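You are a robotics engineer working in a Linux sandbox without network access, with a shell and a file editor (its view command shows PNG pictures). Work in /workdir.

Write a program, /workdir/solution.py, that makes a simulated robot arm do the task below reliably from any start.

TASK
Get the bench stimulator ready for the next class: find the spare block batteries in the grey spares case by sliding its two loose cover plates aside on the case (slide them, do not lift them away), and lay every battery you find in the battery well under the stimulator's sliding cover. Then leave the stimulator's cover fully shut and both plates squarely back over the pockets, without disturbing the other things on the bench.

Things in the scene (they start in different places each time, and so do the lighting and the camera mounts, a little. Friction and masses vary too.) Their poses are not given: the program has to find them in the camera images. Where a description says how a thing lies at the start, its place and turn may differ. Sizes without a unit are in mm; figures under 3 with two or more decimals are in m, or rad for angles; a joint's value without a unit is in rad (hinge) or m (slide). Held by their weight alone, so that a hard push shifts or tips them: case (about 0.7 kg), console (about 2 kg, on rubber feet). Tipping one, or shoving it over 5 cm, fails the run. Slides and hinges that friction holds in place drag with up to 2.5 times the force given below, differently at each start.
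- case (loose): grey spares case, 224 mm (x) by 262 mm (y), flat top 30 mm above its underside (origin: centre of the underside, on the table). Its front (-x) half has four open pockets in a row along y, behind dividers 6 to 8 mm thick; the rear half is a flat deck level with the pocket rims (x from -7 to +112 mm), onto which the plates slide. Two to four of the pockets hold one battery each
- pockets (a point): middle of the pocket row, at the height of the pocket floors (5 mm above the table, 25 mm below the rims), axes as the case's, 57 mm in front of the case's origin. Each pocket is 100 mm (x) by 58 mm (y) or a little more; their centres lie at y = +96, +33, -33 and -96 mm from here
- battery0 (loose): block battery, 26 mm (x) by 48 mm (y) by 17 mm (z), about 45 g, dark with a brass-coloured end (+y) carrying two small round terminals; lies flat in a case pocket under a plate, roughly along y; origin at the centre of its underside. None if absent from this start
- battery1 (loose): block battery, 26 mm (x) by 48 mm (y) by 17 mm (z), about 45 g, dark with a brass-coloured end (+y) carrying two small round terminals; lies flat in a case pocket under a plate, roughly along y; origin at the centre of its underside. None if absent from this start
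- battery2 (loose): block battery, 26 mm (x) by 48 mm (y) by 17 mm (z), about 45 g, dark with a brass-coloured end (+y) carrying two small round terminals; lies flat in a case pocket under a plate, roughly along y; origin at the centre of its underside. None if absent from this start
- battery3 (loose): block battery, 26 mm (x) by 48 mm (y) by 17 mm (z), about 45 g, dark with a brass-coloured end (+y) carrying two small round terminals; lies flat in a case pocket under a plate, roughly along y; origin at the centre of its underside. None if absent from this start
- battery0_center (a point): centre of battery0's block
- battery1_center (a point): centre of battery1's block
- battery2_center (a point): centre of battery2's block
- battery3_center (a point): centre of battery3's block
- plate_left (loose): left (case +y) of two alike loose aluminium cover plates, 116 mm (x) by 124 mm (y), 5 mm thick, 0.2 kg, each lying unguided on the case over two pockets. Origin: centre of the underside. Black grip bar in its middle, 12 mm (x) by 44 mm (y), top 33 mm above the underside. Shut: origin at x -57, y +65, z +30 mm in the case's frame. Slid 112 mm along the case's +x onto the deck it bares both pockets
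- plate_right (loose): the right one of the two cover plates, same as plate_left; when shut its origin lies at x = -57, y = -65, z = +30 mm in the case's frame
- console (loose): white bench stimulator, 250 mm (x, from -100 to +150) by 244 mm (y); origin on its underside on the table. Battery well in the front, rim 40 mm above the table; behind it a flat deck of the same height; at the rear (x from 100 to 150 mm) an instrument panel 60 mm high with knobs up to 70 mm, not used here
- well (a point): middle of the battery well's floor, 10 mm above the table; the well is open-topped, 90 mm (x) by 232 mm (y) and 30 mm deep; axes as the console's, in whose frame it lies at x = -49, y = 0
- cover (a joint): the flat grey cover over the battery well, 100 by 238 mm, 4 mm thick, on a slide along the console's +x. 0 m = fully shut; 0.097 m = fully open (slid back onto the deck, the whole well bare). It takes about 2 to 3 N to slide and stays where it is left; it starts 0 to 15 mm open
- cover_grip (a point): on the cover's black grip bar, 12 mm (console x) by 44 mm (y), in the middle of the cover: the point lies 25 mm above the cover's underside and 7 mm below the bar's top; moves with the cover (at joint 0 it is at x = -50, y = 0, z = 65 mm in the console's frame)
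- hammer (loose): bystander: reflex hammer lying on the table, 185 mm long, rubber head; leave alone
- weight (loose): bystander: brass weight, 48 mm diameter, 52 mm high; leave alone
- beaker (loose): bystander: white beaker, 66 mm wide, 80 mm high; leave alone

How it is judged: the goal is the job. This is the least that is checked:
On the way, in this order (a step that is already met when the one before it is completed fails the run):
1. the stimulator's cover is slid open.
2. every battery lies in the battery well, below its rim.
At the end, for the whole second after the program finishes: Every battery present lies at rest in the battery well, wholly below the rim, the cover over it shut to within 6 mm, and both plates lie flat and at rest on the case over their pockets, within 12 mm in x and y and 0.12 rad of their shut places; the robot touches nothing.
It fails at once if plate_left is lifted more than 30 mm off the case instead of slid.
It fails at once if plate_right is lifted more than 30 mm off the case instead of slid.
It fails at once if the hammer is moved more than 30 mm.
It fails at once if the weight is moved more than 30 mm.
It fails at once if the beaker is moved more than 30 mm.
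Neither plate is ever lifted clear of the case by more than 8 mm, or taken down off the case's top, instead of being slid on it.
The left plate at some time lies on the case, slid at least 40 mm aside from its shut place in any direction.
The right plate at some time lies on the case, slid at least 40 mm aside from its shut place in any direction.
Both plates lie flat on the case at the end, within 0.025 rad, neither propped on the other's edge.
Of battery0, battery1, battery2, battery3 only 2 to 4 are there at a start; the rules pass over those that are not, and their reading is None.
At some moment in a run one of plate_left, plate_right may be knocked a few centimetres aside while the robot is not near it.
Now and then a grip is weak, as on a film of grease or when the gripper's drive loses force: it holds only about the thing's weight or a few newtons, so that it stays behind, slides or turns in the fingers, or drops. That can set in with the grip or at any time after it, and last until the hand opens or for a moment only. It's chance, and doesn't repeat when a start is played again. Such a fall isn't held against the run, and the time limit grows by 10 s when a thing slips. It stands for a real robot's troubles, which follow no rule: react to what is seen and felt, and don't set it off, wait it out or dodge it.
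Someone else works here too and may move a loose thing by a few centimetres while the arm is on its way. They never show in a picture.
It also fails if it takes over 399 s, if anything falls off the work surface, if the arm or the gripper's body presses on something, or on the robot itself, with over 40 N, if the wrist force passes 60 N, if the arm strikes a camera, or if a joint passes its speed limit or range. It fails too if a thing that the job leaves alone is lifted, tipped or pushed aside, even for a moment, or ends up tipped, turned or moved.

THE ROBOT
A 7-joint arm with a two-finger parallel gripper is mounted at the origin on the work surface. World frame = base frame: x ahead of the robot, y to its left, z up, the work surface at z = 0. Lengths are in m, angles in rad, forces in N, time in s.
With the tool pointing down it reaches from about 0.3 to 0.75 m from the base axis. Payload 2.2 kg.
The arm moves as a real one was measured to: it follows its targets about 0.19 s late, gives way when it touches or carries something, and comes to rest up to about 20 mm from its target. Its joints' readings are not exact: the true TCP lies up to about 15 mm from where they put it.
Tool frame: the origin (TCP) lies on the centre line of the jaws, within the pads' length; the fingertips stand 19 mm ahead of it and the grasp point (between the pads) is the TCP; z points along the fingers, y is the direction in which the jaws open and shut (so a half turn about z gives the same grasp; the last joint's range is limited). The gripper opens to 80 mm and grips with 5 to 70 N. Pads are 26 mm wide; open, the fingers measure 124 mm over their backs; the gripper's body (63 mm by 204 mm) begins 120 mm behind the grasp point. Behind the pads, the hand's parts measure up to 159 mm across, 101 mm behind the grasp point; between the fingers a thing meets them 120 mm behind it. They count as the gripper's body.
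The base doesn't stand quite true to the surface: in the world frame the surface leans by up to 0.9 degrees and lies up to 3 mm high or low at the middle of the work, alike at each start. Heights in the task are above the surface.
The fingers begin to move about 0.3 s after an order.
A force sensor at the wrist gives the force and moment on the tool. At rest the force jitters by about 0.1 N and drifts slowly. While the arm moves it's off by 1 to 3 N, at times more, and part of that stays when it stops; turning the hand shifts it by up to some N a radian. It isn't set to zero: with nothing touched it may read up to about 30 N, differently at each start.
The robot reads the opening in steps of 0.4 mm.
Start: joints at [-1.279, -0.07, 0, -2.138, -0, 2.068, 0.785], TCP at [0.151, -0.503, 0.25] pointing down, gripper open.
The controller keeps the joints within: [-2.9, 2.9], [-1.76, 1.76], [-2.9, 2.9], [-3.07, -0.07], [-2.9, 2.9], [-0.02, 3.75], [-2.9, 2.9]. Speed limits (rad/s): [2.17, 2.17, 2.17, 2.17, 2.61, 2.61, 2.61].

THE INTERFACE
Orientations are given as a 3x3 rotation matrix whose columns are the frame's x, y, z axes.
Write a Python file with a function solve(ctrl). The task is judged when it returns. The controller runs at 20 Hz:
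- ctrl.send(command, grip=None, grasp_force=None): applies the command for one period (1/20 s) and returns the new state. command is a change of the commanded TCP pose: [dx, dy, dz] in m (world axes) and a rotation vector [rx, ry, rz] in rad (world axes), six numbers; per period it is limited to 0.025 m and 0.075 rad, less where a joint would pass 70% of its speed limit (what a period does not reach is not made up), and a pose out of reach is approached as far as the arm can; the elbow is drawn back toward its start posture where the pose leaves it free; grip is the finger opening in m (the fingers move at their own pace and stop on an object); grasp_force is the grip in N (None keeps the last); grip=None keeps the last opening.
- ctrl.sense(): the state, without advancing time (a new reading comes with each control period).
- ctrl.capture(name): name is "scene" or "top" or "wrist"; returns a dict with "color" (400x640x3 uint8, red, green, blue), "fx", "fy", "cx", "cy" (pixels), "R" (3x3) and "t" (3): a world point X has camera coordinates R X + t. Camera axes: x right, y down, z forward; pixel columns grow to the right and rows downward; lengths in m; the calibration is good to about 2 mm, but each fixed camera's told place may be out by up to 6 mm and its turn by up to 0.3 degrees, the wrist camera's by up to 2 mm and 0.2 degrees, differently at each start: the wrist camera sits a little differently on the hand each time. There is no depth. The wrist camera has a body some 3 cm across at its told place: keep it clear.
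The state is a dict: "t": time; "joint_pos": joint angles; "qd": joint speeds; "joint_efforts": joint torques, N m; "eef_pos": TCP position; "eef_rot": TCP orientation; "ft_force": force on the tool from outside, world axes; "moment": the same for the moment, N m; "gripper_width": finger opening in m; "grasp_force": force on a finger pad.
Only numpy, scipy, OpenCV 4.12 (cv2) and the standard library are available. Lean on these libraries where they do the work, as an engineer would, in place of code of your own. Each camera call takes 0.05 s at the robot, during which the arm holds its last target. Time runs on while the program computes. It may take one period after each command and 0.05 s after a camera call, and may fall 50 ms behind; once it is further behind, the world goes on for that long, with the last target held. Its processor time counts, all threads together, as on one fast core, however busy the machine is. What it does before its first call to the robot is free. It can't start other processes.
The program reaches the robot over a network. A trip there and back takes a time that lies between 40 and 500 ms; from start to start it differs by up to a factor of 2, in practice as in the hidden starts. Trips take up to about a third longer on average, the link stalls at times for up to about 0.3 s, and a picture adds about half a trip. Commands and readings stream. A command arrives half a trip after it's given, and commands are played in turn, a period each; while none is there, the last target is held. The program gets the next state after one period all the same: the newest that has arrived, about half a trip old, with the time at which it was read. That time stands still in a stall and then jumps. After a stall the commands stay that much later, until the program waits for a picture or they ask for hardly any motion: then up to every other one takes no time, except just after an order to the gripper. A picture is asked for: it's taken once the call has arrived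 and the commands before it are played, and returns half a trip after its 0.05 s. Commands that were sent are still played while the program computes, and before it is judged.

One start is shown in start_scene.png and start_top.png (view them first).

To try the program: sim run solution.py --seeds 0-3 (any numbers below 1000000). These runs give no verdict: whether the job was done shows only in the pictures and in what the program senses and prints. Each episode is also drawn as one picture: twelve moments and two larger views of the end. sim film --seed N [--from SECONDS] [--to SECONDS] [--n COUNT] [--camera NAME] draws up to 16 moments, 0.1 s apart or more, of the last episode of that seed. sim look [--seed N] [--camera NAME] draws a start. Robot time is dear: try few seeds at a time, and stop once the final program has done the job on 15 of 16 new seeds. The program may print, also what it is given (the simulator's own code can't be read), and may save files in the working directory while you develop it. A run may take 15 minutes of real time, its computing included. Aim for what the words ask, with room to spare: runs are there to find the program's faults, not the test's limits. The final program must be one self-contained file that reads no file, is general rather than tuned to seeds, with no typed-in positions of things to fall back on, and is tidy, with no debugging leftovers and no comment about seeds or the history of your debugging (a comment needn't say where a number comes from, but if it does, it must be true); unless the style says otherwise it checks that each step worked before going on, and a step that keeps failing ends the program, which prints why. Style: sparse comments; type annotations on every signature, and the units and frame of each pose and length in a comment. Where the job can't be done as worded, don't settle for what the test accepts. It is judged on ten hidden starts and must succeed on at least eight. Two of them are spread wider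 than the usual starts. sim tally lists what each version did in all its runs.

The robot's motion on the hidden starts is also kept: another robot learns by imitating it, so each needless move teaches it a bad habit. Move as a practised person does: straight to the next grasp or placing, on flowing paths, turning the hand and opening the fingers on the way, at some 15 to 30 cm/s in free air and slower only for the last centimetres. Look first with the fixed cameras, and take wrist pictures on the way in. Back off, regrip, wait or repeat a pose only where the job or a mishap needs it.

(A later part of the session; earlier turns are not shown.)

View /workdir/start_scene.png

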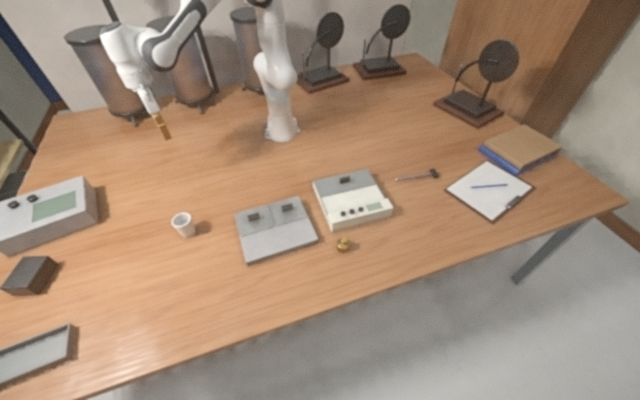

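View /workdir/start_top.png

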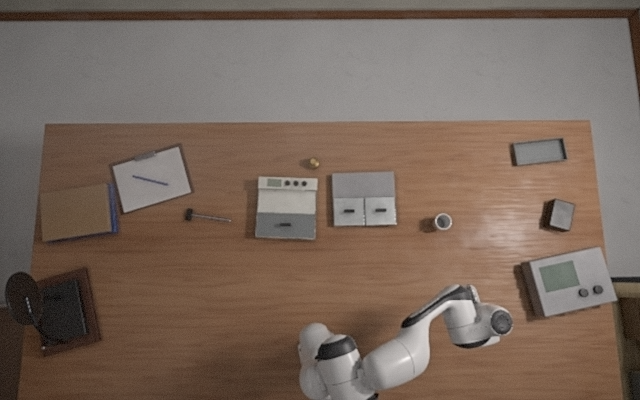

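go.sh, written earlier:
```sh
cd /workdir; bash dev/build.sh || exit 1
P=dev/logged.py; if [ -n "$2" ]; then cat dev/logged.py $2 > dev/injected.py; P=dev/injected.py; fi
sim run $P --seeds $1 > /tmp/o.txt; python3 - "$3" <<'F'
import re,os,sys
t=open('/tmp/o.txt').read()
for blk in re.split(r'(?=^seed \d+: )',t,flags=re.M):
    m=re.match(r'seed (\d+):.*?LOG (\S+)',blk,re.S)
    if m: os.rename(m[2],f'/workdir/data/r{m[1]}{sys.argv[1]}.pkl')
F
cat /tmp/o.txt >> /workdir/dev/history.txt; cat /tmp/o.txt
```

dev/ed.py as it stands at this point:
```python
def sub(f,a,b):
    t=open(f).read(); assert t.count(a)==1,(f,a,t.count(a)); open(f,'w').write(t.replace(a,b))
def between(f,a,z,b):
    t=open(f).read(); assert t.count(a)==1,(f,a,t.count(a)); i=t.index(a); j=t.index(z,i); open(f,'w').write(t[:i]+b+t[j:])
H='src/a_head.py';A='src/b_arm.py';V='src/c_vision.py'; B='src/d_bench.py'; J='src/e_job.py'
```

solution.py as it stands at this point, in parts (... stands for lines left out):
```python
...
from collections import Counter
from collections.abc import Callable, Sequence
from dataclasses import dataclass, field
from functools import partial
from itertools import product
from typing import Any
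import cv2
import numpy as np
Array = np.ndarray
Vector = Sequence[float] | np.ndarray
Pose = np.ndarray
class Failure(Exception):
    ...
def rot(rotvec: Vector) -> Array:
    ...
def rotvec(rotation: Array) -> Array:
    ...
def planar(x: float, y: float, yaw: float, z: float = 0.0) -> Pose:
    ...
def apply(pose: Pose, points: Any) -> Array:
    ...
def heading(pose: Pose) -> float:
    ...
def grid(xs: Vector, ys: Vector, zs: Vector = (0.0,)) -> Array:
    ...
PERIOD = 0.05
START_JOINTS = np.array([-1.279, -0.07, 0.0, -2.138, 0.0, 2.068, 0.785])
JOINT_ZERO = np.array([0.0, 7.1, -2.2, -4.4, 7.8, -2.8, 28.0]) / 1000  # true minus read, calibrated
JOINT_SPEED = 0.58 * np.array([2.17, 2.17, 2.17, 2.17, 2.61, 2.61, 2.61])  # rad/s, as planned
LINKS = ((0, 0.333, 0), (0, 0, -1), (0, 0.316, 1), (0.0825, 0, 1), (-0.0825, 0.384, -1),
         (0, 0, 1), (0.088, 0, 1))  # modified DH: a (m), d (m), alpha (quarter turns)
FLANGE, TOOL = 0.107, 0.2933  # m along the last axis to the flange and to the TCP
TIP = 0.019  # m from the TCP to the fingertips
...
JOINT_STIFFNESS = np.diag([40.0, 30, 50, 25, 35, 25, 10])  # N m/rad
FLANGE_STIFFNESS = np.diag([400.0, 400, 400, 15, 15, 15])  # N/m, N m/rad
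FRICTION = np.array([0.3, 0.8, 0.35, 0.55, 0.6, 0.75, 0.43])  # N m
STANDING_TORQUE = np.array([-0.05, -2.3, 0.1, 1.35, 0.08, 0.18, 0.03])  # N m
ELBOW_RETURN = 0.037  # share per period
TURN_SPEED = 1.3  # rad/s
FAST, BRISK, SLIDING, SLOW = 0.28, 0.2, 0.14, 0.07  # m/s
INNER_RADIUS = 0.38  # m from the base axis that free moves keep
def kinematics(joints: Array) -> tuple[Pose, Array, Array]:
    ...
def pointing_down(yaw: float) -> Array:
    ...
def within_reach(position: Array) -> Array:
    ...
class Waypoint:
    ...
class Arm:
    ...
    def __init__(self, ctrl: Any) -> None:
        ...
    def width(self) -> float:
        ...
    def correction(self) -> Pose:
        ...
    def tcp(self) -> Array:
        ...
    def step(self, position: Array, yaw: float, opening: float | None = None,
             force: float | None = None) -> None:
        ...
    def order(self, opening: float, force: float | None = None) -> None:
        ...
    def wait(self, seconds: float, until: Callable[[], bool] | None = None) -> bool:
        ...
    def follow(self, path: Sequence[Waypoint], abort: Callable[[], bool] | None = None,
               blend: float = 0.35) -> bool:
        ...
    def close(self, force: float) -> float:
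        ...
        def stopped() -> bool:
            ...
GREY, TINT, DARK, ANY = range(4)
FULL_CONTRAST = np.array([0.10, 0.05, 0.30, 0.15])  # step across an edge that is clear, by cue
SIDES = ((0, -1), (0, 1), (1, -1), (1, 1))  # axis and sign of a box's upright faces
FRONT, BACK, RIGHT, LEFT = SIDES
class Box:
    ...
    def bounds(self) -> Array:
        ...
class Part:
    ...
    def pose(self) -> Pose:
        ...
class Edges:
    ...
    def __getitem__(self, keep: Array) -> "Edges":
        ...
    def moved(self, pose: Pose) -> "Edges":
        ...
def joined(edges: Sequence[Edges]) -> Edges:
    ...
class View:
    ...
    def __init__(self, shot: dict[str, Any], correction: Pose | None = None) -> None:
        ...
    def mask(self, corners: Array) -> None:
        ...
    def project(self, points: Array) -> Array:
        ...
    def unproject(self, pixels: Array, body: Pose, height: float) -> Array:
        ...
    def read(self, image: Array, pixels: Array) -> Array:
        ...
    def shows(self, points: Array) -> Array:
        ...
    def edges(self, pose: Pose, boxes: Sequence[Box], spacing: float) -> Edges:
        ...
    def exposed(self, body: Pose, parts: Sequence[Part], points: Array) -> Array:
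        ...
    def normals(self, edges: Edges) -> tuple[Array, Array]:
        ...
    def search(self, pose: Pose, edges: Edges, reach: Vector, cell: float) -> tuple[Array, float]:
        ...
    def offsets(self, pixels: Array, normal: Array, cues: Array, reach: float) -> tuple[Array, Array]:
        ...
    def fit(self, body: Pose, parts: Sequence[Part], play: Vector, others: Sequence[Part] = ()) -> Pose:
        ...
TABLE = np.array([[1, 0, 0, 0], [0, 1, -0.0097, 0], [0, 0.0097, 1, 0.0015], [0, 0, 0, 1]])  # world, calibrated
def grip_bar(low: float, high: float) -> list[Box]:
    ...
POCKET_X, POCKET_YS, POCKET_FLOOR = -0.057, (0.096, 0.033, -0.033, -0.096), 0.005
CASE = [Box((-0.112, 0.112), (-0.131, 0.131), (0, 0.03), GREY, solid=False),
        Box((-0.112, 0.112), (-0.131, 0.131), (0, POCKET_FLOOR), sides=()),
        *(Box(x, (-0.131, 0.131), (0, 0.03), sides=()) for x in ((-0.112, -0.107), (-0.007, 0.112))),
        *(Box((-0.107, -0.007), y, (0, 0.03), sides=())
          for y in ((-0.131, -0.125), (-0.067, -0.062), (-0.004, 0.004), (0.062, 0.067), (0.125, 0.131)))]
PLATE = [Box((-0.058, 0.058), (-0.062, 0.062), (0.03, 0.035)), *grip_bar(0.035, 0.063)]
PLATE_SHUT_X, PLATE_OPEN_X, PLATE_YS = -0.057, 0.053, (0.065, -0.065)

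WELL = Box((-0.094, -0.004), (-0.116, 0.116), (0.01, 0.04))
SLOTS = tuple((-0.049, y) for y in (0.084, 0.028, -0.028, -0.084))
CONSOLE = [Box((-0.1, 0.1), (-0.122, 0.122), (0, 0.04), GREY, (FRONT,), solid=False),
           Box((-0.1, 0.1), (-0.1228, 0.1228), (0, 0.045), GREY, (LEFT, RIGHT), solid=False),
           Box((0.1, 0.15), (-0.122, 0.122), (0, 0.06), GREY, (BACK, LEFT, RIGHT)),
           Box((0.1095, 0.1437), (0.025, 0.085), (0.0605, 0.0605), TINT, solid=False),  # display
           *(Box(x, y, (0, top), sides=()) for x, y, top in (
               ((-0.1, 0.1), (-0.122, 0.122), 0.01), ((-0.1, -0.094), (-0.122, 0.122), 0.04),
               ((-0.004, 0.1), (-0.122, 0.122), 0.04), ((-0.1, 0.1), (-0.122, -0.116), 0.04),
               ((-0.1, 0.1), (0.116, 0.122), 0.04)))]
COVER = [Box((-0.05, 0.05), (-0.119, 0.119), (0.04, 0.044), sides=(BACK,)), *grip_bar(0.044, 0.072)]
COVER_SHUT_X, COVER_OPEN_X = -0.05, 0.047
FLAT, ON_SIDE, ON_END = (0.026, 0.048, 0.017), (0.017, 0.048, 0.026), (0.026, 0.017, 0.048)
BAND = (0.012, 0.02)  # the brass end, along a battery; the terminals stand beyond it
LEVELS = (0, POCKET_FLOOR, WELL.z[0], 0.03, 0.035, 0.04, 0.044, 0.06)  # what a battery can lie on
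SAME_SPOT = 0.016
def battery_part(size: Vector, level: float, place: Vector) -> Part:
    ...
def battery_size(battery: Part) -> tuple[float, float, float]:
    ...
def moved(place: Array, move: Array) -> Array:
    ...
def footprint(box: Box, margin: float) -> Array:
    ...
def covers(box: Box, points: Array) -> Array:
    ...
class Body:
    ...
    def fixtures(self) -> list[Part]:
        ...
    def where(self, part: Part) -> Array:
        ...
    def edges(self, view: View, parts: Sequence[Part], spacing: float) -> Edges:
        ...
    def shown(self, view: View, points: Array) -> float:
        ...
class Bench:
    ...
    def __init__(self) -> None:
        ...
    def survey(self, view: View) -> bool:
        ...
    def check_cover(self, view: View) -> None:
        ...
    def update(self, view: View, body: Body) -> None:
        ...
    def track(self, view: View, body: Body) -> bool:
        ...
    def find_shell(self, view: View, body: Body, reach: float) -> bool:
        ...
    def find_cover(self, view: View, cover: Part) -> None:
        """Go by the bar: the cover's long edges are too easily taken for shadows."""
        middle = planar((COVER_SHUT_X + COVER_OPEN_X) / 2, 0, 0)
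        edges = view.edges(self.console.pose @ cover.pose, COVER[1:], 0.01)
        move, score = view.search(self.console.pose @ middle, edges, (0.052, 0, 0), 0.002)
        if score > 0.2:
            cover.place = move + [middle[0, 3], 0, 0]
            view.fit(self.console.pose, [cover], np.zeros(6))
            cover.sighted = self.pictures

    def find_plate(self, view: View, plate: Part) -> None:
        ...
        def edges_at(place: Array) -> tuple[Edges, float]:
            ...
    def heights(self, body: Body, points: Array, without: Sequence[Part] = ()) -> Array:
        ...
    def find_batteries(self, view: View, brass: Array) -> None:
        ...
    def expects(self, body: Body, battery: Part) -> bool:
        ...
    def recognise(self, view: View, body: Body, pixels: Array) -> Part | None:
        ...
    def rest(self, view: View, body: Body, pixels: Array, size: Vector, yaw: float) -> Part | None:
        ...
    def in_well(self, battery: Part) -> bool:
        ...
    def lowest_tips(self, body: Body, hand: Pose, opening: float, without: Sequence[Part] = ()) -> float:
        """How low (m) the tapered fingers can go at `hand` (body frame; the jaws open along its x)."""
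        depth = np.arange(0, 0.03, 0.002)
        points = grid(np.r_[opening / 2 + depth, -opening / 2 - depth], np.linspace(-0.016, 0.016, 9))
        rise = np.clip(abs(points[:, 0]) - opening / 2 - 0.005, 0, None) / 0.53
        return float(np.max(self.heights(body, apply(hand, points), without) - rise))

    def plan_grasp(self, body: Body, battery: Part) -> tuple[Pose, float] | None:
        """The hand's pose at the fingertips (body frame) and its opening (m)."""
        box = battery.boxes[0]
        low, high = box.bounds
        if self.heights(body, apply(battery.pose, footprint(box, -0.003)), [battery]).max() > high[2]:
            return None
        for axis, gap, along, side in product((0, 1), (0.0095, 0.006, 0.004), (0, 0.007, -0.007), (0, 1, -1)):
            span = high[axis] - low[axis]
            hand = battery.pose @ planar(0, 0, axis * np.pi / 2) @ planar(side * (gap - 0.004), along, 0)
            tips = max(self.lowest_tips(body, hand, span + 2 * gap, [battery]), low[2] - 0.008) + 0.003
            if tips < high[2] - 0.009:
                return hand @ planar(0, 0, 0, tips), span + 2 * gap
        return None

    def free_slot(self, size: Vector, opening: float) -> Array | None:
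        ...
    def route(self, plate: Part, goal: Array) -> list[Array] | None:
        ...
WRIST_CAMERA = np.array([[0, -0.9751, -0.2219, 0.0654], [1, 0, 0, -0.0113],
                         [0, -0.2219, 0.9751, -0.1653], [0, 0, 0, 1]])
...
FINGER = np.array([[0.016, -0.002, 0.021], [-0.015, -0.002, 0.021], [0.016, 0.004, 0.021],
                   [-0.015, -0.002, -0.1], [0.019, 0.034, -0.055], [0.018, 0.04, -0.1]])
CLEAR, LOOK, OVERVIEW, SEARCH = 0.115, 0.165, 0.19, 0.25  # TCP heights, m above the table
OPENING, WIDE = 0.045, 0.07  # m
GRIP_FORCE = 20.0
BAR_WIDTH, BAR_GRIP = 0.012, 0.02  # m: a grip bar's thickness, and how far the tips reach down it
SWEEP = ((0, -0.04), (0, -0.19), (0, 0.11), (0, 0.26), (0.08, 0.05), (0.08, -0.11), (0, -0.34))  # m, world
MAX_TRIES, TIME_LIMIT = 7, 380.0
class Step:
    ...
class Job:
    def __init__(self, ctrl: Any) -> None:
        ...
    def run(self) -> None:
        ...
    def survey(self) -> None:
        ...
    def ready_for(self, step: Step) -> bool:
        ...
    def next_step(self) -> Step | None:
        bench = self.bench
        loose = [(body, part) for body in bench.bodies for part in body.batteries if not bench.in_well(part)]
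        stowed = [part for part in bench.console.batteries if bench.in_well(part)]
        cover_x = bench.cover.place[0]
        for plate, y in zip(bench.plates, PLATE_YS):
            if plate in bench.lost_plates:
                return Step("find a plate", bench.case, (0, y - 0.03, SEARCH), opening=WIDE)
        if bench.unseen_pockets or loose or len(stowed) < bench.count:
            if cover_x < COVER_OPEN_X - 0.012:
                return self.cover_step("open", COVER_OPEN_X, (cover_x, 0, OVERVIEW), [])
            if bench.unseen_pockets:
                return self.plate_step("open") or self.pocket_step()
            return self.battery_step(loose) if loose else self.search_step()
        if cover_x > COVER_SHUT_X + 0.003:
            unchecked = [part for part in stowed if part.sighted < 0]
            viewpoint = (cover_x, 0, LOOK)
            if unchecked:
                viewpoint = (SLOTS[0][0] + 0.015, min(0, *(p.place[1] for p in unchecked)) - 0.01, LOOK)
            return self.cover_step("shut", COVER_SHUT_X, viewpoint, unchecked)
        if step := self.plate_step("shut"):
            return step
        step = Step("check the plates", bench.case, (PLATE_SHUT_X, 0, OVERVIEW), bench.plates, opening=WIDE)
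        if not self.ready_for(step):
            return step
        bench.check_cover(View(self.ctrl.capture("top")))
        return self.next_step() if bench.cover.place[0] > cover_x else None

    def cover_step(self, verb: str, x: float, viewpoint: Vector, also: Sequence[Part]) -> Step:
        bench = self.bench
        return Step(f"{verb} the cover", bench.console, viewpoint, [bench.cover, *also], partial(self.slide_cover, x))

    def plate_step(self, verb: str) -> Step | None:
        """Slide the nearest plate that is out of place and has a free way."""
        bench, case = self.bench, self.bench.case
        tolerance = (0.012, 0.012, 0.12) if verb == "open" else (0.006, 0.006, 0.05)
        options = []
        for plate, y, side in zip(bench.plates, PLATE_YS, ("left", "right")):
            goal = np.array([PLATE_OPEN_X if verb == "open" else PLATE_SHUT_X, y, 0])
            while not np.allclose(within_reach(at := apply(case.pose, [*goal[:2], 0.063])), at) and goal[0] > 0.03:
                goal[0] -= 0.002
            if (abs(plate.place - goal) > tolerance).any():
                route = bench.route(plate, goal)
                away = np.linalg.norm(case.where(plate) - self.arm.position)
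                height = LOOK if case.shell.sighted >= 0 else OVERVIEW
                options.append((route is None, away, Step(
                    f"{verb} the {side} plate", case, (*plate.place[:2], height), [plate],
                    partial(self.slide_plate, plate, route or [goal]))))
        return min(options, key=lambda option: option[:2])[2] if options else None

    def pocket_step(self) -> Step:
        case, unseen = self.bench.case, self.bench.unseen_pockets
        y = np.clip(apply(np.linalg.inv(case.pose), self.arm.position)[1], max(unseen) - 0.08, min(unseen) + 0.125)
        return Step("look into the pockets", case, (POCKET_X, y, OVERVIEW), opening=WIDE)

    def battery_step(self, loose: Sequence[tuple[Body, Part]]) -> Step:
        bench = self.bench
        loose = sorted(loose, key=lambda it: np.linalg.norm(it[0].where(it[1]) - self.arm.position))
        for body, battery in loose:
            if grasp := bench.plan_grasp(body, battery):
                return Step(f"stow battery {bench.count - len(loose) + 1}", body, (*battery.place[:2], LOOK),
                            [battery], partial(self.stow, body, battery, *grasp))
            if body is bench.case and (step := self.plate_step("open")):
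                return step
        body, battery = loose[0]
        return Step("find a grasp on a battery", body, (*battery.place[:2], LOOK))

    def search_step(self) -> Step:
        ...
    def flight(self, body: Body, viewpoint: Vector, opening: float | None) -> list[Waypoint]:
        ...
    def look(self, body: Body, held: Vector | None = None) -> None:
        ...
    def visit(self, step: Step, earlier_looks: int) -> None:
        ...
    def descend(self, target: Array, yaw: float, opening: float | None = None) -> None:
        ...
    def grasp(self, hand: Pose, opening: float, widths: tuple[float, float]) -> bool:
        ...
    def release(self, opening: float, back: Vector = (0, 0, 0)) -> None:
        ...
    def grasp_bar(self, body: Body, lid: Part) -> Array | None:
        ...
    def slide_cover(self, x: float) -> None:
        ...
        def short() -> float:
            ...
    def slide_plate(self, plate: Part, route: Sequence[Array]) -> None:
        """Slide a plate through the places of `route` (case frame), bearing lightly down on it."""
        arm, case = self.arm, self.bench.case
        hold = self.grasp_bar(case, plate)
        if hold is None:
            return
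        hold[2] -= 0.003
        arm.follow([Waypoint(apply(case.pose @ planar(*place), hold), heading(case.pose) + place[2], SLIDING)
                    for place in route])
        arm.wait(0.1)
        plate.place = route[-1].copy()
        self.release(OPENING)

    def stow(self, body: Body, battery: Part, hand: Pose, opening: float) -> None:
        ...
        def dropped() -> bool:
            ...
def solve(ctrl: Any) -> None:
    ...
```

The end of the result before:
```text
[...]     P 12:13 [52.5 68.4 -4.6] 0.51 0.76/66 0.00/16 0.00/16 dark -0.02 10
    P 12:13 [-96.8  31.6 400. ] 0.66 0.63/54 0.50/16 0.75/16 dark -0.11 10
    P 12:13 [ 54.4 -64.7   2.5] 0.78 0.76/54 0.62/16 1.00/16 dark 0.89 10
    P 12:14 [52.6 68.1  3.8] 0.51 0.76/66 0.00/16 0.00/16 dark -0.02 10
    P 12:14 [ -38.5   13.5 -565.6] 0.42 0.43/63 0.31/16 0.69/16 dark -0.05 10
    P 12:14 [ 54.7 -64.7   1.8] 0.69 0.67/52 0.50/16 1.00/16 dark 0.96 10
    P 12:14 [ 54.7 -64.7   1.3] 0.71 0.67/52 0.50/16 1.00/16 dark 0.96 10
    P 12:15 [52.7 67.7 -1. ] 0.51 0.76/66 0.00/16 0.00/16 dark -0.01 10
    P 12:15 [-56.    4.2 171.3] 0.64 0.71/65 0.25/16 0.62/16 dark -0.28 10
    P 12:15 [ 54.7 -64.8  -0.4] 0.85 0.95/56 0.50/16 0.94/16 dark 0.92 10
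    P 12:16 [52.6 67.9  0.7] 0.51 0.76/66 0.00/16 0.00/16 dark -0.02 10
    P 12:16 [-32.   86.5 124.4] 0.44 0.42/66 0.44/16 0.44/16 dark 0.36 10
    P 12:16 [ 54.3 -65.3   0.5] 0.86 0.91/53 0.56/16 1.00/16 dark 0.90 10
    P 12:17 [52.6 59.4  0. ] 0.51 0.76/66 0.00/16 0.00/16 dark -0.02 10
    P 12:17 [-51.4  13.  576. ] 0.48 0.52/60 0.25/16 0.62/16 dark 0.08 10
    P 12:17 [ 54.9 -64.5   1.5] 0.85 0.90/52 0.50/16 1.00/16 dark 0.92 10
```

```bash
cd /workdir && export OMP_NUM_THREADS=1 && python3 - <<'E'
exec(open('dev/ed.py').read())
sub(B,"PLATE_SHUT_X, PLATE_OPEN_X, PLATE_YS = -0.057, 0.053, (0.065, -0.065)",
"""PLATE_SHUT_X, PLATE_YS = -0.057, (0.065, -0.065)
PLATE_OPEN_X, PLATE_WIDE_X = 0.049, 0.057  # the further back, the sooner a knock sends it over the edge""")
sub(B,'''        move, score = view.search(self.console.pose @ middle, edges, (0.052, 0, 0), 0.002)
        if score > 0.2:
            cover.place = move + [middle[0, 3], 0, 0]
            view.fit(self.console.pose, [cover], np.zeros(6))
            cover.sighted = self.pictures
''','''        move, score = view.search(self.console.pose @ middle, edges, (0.052, 0, 0), 0.002)
        trial = Part(COVER, move + [middle[0, 3], 0, 0], cover.play)
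        view.fit(self.console.pose, [trial], np.zeros(6))
        if score > 0.1 and trial.match > 0.7:
            cover.place, cover.match, cover.sighted = trial.place, trial.match, self.pictures
''')
sub(B,'''    def plan_grasp(self, body: Body, battery: Part) -> tuple[Pose, float] | None:
        """The hand's pose at the fingertips (body frame) and its opening (m)."""
        box = battery.boxes[0]
        low, high = box.bounds
        if self.heights(body, apply(battery.pose, footprint(box, -0.003)), [battery]).max() > high[2]:''',
'''    def plan_grasp(self, body: Body, battery: Part, without: Sequence[Part] = ()) -> tuple[Pose, float] | None:
        """The hand's pose at the fingertips (body frame) and its opening (m)."""
        box, without = battery.boxes[0], [battery, *without]
        low, high = box.bounds
        if self.heights(body, apply(battery.pose, footprint(box, -0.003)), without).max() > high[2]:''')
sub(B,"span + 2 * gap, [battery]), low","span + 2 * gap, without), low")
between(J,"    def plate_step(","    def pocket_step(",'''    def plate_step(self, verb: str, x: float, plates: Sequence[Part], tolerance: Vector) -> Step | None:
        """Slide to `x` (m, case frame) the nearest plate that is off by over `tolerance` (m, m, rad)."""
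        bench, case = self.bench, self.bench.case
        options = []
        for plate, y, side in zip(bench.plates, PLATE_YS, ("left", "right")):
            goal = np.array([x, y, 0])
            while not np.allclose(within_reach(at := apply(case.pose, [*goal[:2], 0.063])), at) and goal[0] > 0.03:
                goal[0] -= 0.002
            if plate in plates and (abs(plate.place - goal) > tolerance).any():
                route = bench.route(plate, goal)
                away = np.linalg.norm(case.where(plate) - self.arm.position)
                height = LOOK if case.shell.sighted >= 0 else OVERVIEW
                options.append((route is None, away, Step(
                    f"{verb} the {side} plate", case, (*plate.place[:2], height), [plate],
                    partial(self.slide_plate, plate, route or [goal]))))
        return min(options, key=lambda option: option[:2])[2] if options else None

''')
sub(J,'''return self.plate_step("open") or self.pocket_step()''','''return self.plate_step("open", PLATE_OPEN_X, shading, (0.012, 0.03, 0.3)) or self.pocket_step()''')
sub(J,'''            if bench.unseen_pockets:
''','''            if bench.unseen_pockets:
                shading = [plate for plate in bench.plates if plate.place[0] < PLATE_OPEN_X]
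''')
sub(J,'''self.plate_step("shut"):''','''self.plate_step("shut", PLATE_SHUT_X, bench.plates, (0.007, 0.007, 0.05)):''')
sub(J,'''            if body is bench.case and (step := self.plate_step("open")):
                return step
''','''        for (body, battery), plates in product(loose, (bench.plates[:1], bench.plates[1:], bench.plates)):
            if bench.plan_grasp(body, battery, plates) and (
                    step := self.plate_step("push back", PLATE_WIDE_X, plates, (0.004, 0.006, 0.06))):
                return step
''')
sub(J,'''        hold[2] -= 0.003
''','''        hold -= (0.003 * (route[-1][0] < plate.place[0]), 0, 0.003)  # when pulling, the arm stops short
''')
E
grep -n "def between" -A6 dev/ed.py
cat > dev/inj_drop.py <<'E'
import random
INJ={'left':0,'arm':None,'on':False,'n':0}
@_wrap(Job,'stow')
def _(o,s,body,bat,*a):
    fresh=body is s.bench.case and bat.boxes[0].z[0]==POCKET_FLOOR and not INJ['on']
    INJ['on']=fresh; INJ['go']=fresh
    o(s,body,bat,*a); INJ['go']=False; INJ['arm']=None
@_wrap(Job,'flight')
def _(o,s,body,vp,opening):
    p=o(s,body,vp,opening)
    if opening is None and INJ.get('go'):
        INJ['go']=False; r=random.Random(int(s.bench.case.pose[0,3]*1e6)+INJ['n']); INJ['n']+=1
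        INJ['arm']=r.randint(1,62); print('DROP after',INJ['arm'],'steps')
    return p
@_wrap(Arm,'step')
def _(o,s,pos,yaw,opening=None,force=None):
    if INJ['arm'] is not None:
        INJ['arm']-=1
        if INJ['arm']==0: opening=s.width+.003
        if INJ['arm']==-6: opening=0.; INJ['arm']=None
    o(s,pos,yaw,opening,force)
E
bash dev/go.sh 13-14 dev/inj_drop.py d
```

```text
3:def between(f,a,z,b):
4-    t=open(f).read(); assert t.count(a)==1,(f,a,t.count(a)); i=t.index(a); j=t.index(z,i); open(f,'w').write(t[:i]+b+t[j:])
5-H='src/a_head.py';A='src/b_arm.py';V='src/c_vision.py'; B='src/d_bench.py'; J='src/e_job.py'
seed 13: ran (53.2 s, 0.36 s of it while the program computed)
  peaks (forces smoothed over 0.04 s; joint_speed as a share of its limit): {'wrist_N': 7.45, 'joint_speed': 0.4}; upsets: ['console was moved 32 mm at 3.2 s', 'plate_left knocked at 48.4 s']
  printed:
      4.0 look0 console [531.2  89.1   3.1][   9.6    0.7 -152.7]0.99 [-40.5   0.    0. ]0.96 | 
    6.1 grasp err[ 0.7 -0.4  1.3] w10.3 F[-2.5 21.4  7.4] True
    7.9 release err[-4.8  0.6  0.3] w10.3 F[-8.1 23.1  7.9] 
      10.1 look1 case [ 554.6 -270.6   -1.1][  9.7   0.3 -76.2]1.00 [-53.1  64.2 -11.4]0.99 [-57.1 -65.4  -0. ]1.00 | 
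    12.2 grasp err[ 0.5 -0.2  2.2] w10.3 F[-1.9 21.8  5.7] True
    13.8 release err[-1.8  0.6  3.2] w10.3 F[-1.9 22.4  7.7] 
      15.6 look2 case [ 554.6 -270.7   -1.1][  9.7   0.3 -75.9]0.72 [49. 65.  0.]0.99? [-56.7 -65.6   3.5]0.99 | [-52.   34.1 100.6]1.00@5-22 
    17.6 grasp err[-0.2 -0.6 -0.2] w10.6 F[-1.6 21.9  5.6] True
    19.2 release err[-2.   1.5  3.2] w10.3 F[-2.  22.3  8. ] 
      20.8 look3 case [ 553.  -271.1   -1. ][  9.7   0.3 -75.5]0.95 [50.8 64.8 -2. ]1.00 [ 49. -65.   0.]0.99? | [-51.3  34.   94.4]1.00@5-22 [-64.7  95.8 -97.6]1.00@5-22 
    23.3 grasp err[-1.9  0.4 -0.9] w24.1 F[-1.4 22.2  6.1] True
    DROP after 47 steps
      26.3 look4 console [531.6  89.1   3.2][   9.6    0.7 -153. ]1.00 [47.  0.  0.]0.96? | 
      30.3 look5 case [ 553.6 -271.5   -0.9][  9.7   0.3 -75.6]0.71 [51.  66.3  1.3]0.98 [ 49. -65.   0.]0.99? | [-64.7  97.3 -93.2]1.00@5-22 
    32.3 grasp err[-1.6  0.3  1.4] w24.1 F[-1.6 21.9  6.5] True
      34.9 look6 console [531.5  88.7   3.1][   9.6    0.7 -153.2]1.00 [47.  0.  0.]0.96? | [-88.9  81.3  18.4]0.83@10-27 
    36.7 release err[-0.7 -0.5  0.7] w24.1 F[-1.8 21.9  5.5] 
      38.2 look7 console [531.7  88.9   3.1][   9.6    0.7 -153.2]0.93 [47.  0.  0.]0.96? | [-49.  28.   0.]0.00?@10-27 [-88.6  81.1   7.6]0.75@10-27 
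      39.1 look8 console [532.1  89.5   3.1][   9.6    0.7 -153.2]0.91 [47.  0.  0.]0.96? | [-49.  28.   0.]0.00?@10-27 [-88.5  80.7  -0.5]0.58@10-27 
      40.3 look9 console [532.3  89.3   3.1][   9.6    0.7 -153. ]0.98 [47.2  0.   0. ]1.00 | [-87.3  82.4  26.3]0.67@10-27 [-49.5  26.4  -0. ]1.00@10-27 
      41.5 look10 console [531.7  89.    3.1][   9.6    0.7 -152.8]0.98 [47.2  0.   0. ]1.00? | [-88.3  81.7 -22.2]0.83@10-27 [-49.7  26.3  -7.4]1.00@10-27 
      42.5 look11 console [532.5  88.7   3.1][   9.6    0.7 -152.8]0.99 [47.2  0.   0. ]1.00? | [-87.8  82.  -28.2]0.83@10-27 [-49.5  26.6  -3.9]1.00@10-27 
      43.5 look12 console [532.6  89.2   3.1][   9.6    0.7 -152.8]0.98 [47.1  0.   0. ]0.93 | [-88.1  82.5   9.8]0.83@10-27 [-49.7  26.5  -7.2]1.00@10-27 
      44.5 look13 console [531.8  89.    3.1][   9.6    0.7 -152.6]0.99 [47.1  0.   0. ]0.93? | [-88.   81.5  14.7]0.79@10-27 [-49.9  26.6  -6.9]1.00@10-27 
      45.5 look14 console [532.3  89.2   3.1][   9.6    0.7 -152.5]0.98 [47.1  0.   0. ]0.93? | [-87.3  82.  -22.4]0.83@10-27 [-49.4  26.8 -32.9]1.00@10-27 
      46.6 look15 console [532.7  88.8   3.2][   9.6    0.7 -152.6]0.98 [47.2  0.   0. ]0.91 | [-88.7  83.  -31.2]0.71@10-27 [-49.6  26.5  -5.2]1.00@10-27 
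      47.7 look16 console [531.6  88.6   3.1][   9.6    0.7 -152.2]0.98 [47.2  0.   0. ]0.91? | [-88.3  81.9  -6.9]0.83@10-27 [-49.9  26.8 -15.8]1.00@10-27 
      48.7 look17 console [532.3  89.    3.1][   9.6    0.7 -152.1]1.00 [47.2  0.   0. ]0.91? | [-88.4  82.2 -17.1]0.83@10-27 [-49.4  27.   -7.3]1.00@10-27 
      49.6 look18 console [532.5  89.3   3.1][   9.6    0.8 -152.1]0.98 [47.2  0.   0. ]1.00 | [-88.6  82.6 -26.3]0.75@10-27 [-49.4  26.6 -27.3]1.00@10-27 
      50.8 look19 console [532.4  89.1   3.1][   9.6    0.8 -152.1]0.97 [47.2  0.   0. ]1.00? | [-87.4  80.9  -1.7]0.83@10-27 [-49.9  26.  -15.1]1.00@10-27 
      51.7 look20 console [532.4  89.1   3.1][   9.6    0.8 -152. ]0.99 [47.2  0.   0. ]1.00? | [-87.2  81.8  30.3]0.75@10-27 [-49.5  26.9  -7.8]1.00@10-27 
    Stopped: cannot see well enough to find a grasp on a battery
    LOG /workdir/data/run_4644_1799221915.pkl
seed 14: ran (94.57 s, 0.43 s of it while the program computed)
  peaks (forces smoothed over 0.04 s; joint_speed as a share of its limit): {'wrist_N': 7.64, 'joint_speed': 0.5}; upsets: ['plate_right knocked at 51.4 s']
  printed:
      4.1 look0 console [517.6 196.9   3.2][ 9.5 -0.2 61.3]1.00 [-45.1   0.    0. ]0.94 | 
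    6.2 grasp err[ 0.8 -0.1  0.8] w10.3 F[5.  3.6 0.1] True
    8.0 release err[-3.7 -0.3  0.4] w10.3 F[ 0.   4.4 -0.9] 
      10.6 look1 case [ 620.3 -282.6   -1.3][  9.7  -0.6 103.9]0.94 [-55.3  65.9   6.9]0.99 [-54.2 -66.5  -6.2]0.98 | 
    12.7 grasp err[ 0.4 -0.3 -0.1] w10.3 F[ 5.9  5.1 -3.1] True
    14.3 release err[-2.5  1.2  3.2] w10.3 F[ 6.3  5.1 -1.6] 
      16.1 look2 case [ 620.1 -283.    -1.2][  9.7  -0.6 104.3]1.00 [49. 65.  0.]0.99? [-54.1 -66.3  -7.5]0.98 | [-49.4  33.5  67.3]1.00@5-22 
    18.1 grasp err[ 0.4 -1.4 -0.2] w10.3 F[ 6.2  4.7 -2.6] True
    19.7 release err[-2.3  2.4  3.2] w10.3 F[ 5.8  4.9 -1.4] 
      21.6 look3 case [ 618.8 -283.6   -1.1][  9.7  -0.6 104.5]1.00 [49.2 65.2 -2. ]0.99 [ 49. -65.   0.]0.98? | [-48.8  33.5  75.9]1.00@5-22 [-53.9  96.6 -11.9]1.00@5-22 [ -66.9  -34.  -170. ]0.95@5-22 
      22.5 look4 case [ 618.9 -283.5   -1.1][  9.6  -0.6 104.4]1.00 [49.9 65.8 -3.7]1.00 [ 49. -65.   0.]0.98? | [-53.6  94.2 -12.3]0.83@5-22 [-48.5  34.   72.6]1.00@5-22 [ -65.4  -33.5 -113.5]0.96@5-22 [-65.2 -94.4 188.9]1.00@5-22 
    24.6 grasp err[-0.6  0.1  0.1] w24.1 F[ 6.1  4.9 -2.9] True
    DROP after 17 steps
      28.6 look5 case [ 619.5 -283.9   -1. ][  9.6  -0.6 104.3]0.68 [49.9 65.8 -3.7]1.00? [ 49. -65.   0.]0.98? | [-65.2 -94.4 188.9]1.00?@5-22 [-53.2  98.1  -1.2]1.00@5-22 [ -65.9  -32.8 -169.5]0.96@5-22 [-80.6 202.5  72.6]1.00@0-17 
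    30.6 grasp err[-1.4 -0.3  0.1] w24.1 F[ 6.3  5.  -2.8] True
      33.6 look6 console [518.1 196.9   3.2][ 9.5 -0.2 61.1]0.84 [47.  0.  0.]0.94? | 
    35.4 release err[-0.3 -0.2  0.5] w24.1 F[ 6.3  4.8 -3. ] 
      38.0 look7 case [ 619.5 -283.9   -1. ][  9.6  -0.6 104.3]0.55 [49.9 65.8 -3.7]1.00? [ 49. -65.   0.]0.98? | [-65.2 -94.4 188.9]1.00?@5-22 [ -65.9  -32.8 -169.5]0.96?@5-22 [-81.3 202.9  94.8]0.92@0-17 
    40.2 grasp err[-2.2  0.4  0.9] w24.1 F[ 6.4  4.6 -2.1] True
      42.8 look8 console [518.3 196.6   3.2][ 9.5 -0.1 60.9]1.00 [48.1  0.   0. ]1.00 | [-49.1  83.2   3.5]1.00@10-27 
    44.5 release err[-0.8 -0.5  0.6] w24.1 F[ 6.3  5.1 -2.8] 
      47.8 look9 case [ 619.8 -284.1   -1. ][  9.6  -0.6 104.4]1.00 [49.7 67.1 -1.2]1.00 [ 49. -65.   0.]0.98? | [-65.7 -32.6 -96.9]1.00@5-22 [-65.4 -93.6 189.3]1.00@5-22 
    49.8 grasp err[-0.9  0.6 -0.9] w24.4 F[ 6.3  4.9 -2. ] True
    DROP after 20 steps
      54.5 look10 case [ 620. -284.   -1.][  9.6  -0.6 104.6]1.00 [49.7 67.1 -1.2]1.00? [ 33.  -51.2 -33. ]0.99 | [-65.9 -93.6 197.3]1.00@5-22 
    56.7 grasp err[-1.1  0.3 -1.2] w24.8 F[ 6.3  4.9 -2.5] True
      60.1 look11 console [518.2 196.7   3.2][ 9.5 -0.1 61. ]1.00 [48.  0.  0.]1.00 | [-49.1  83.2   3.5]1.00?@10-27 [-49.7  26.5  19.8]1.00@10-27 
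    61.8 release err[-1.6 -0.8  0.2] w24.1 F[ 6.2  4.8 -3.1] 
      63.6 look12 console [518.3 196.7   3.2][ 9.5 -0.1 61.4]1.00 [48.2  0.   0. ]1.00 | [-49.1  83.2   3.5]1.00?@10-27 [-49.8  27.6  13.9]1.00@10-27 [-50.8 -29.4   3.4]1.00@10-27 
      65.4 look13 case [ 620. -284.   -1.][  9.6  -0.6 104.6]1.00? [49.7 67.1 -1.2]1.00? [ 33.  -51.2 -33. ]0.99? | [ -45.8  197.5 1351.8]1.00@0-17 
    68.6 grasp err[-1.2 -0.5 -0. ] w24.1 F[ 6.5  4.4 -1.9] True
      71.2 look14 console [518.5 196.7   3.2][ 9.5 -0.1 61.4]1.00 [48.  0.  0.]1.00 | [-49.1  83.2   3.5]1.00?@10-27 [-49.8  27.6  13.9]1.00?@10-27 [-50.6 -29.8  11.7]1.00@10-27 
    73.0 release err[-1.4 -0.6  0.9] w24.1 F[ 6.5  4.8 -3.1] 
      74.4 look15 console [518.6 197.    3.2][ 9.5 -0.1 61.8]1.00 [47.8  0.   0. ]0.98 | [-49.1  83.2   3.5]1.00?@10-27 [-49.8  27.6  13.9]1.00?@10-27 [-50.7 -29.7   3.4]1.00@10-27 [ -50.3  -86.7 3142.4]1.00@10-27 
    76.8 grasp err[-0.7 -0.7 -0.2] w10.3 F[ 5.9  4.8 -1.9] True
    78.8 release err[ 3.4  0.5 -0.1] w10.3 F[11.4  5.2 -7. ] 
      81.6 look16 case [ 619.7 -283.2   -0.9][  9.6  -0.6 104.6]0.85 [ 49.3  71.3 -34.5]0.92 [ 33.5 -51.5 -42.7]0.98 | 
    83.9 grasp err[-3.1  1.9 -2.4] w10.6 F[ 6.3  5.1 -2.6] True
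    85.5 release err[11.7 -7.3  2.6] w10.6 F[ 5.8  4.8 -1.6] 
      87.4 look17 case [ 618.8 -282.9   -0.9][  9.6  -0.6 104.8]0.98 [ 48.9  70.5 -32. ]0.98 [-57. -65.   0.]0.98? | 
    89.5 grasp err[ 1.9  0.9 -0.8] w10.3 F[ 5.7  4.9 -3.1] True
    91.1 release err[ 5.4 -2.7  2.4] w10.3 F[ 6.5  5.  -2.3] 
      92.6 look18 case [ 619.7 -282.5   -0.8][  9.6  -0.6 104.5]0.78 [-55.9  62.4   2. ]1.00 [-56.3 -71.1   1.3]1.00 | 
    Done: the batteries are in the well, the cover and both plates are shut.
    LOG /workdir/data/run_4645_1799221999.pkl
seed 13 drawn, picture: /workdir/pics/film_41_13.png
seed 14 drawn, picture: /workdir/pics/film_41_14.png
2 run
```

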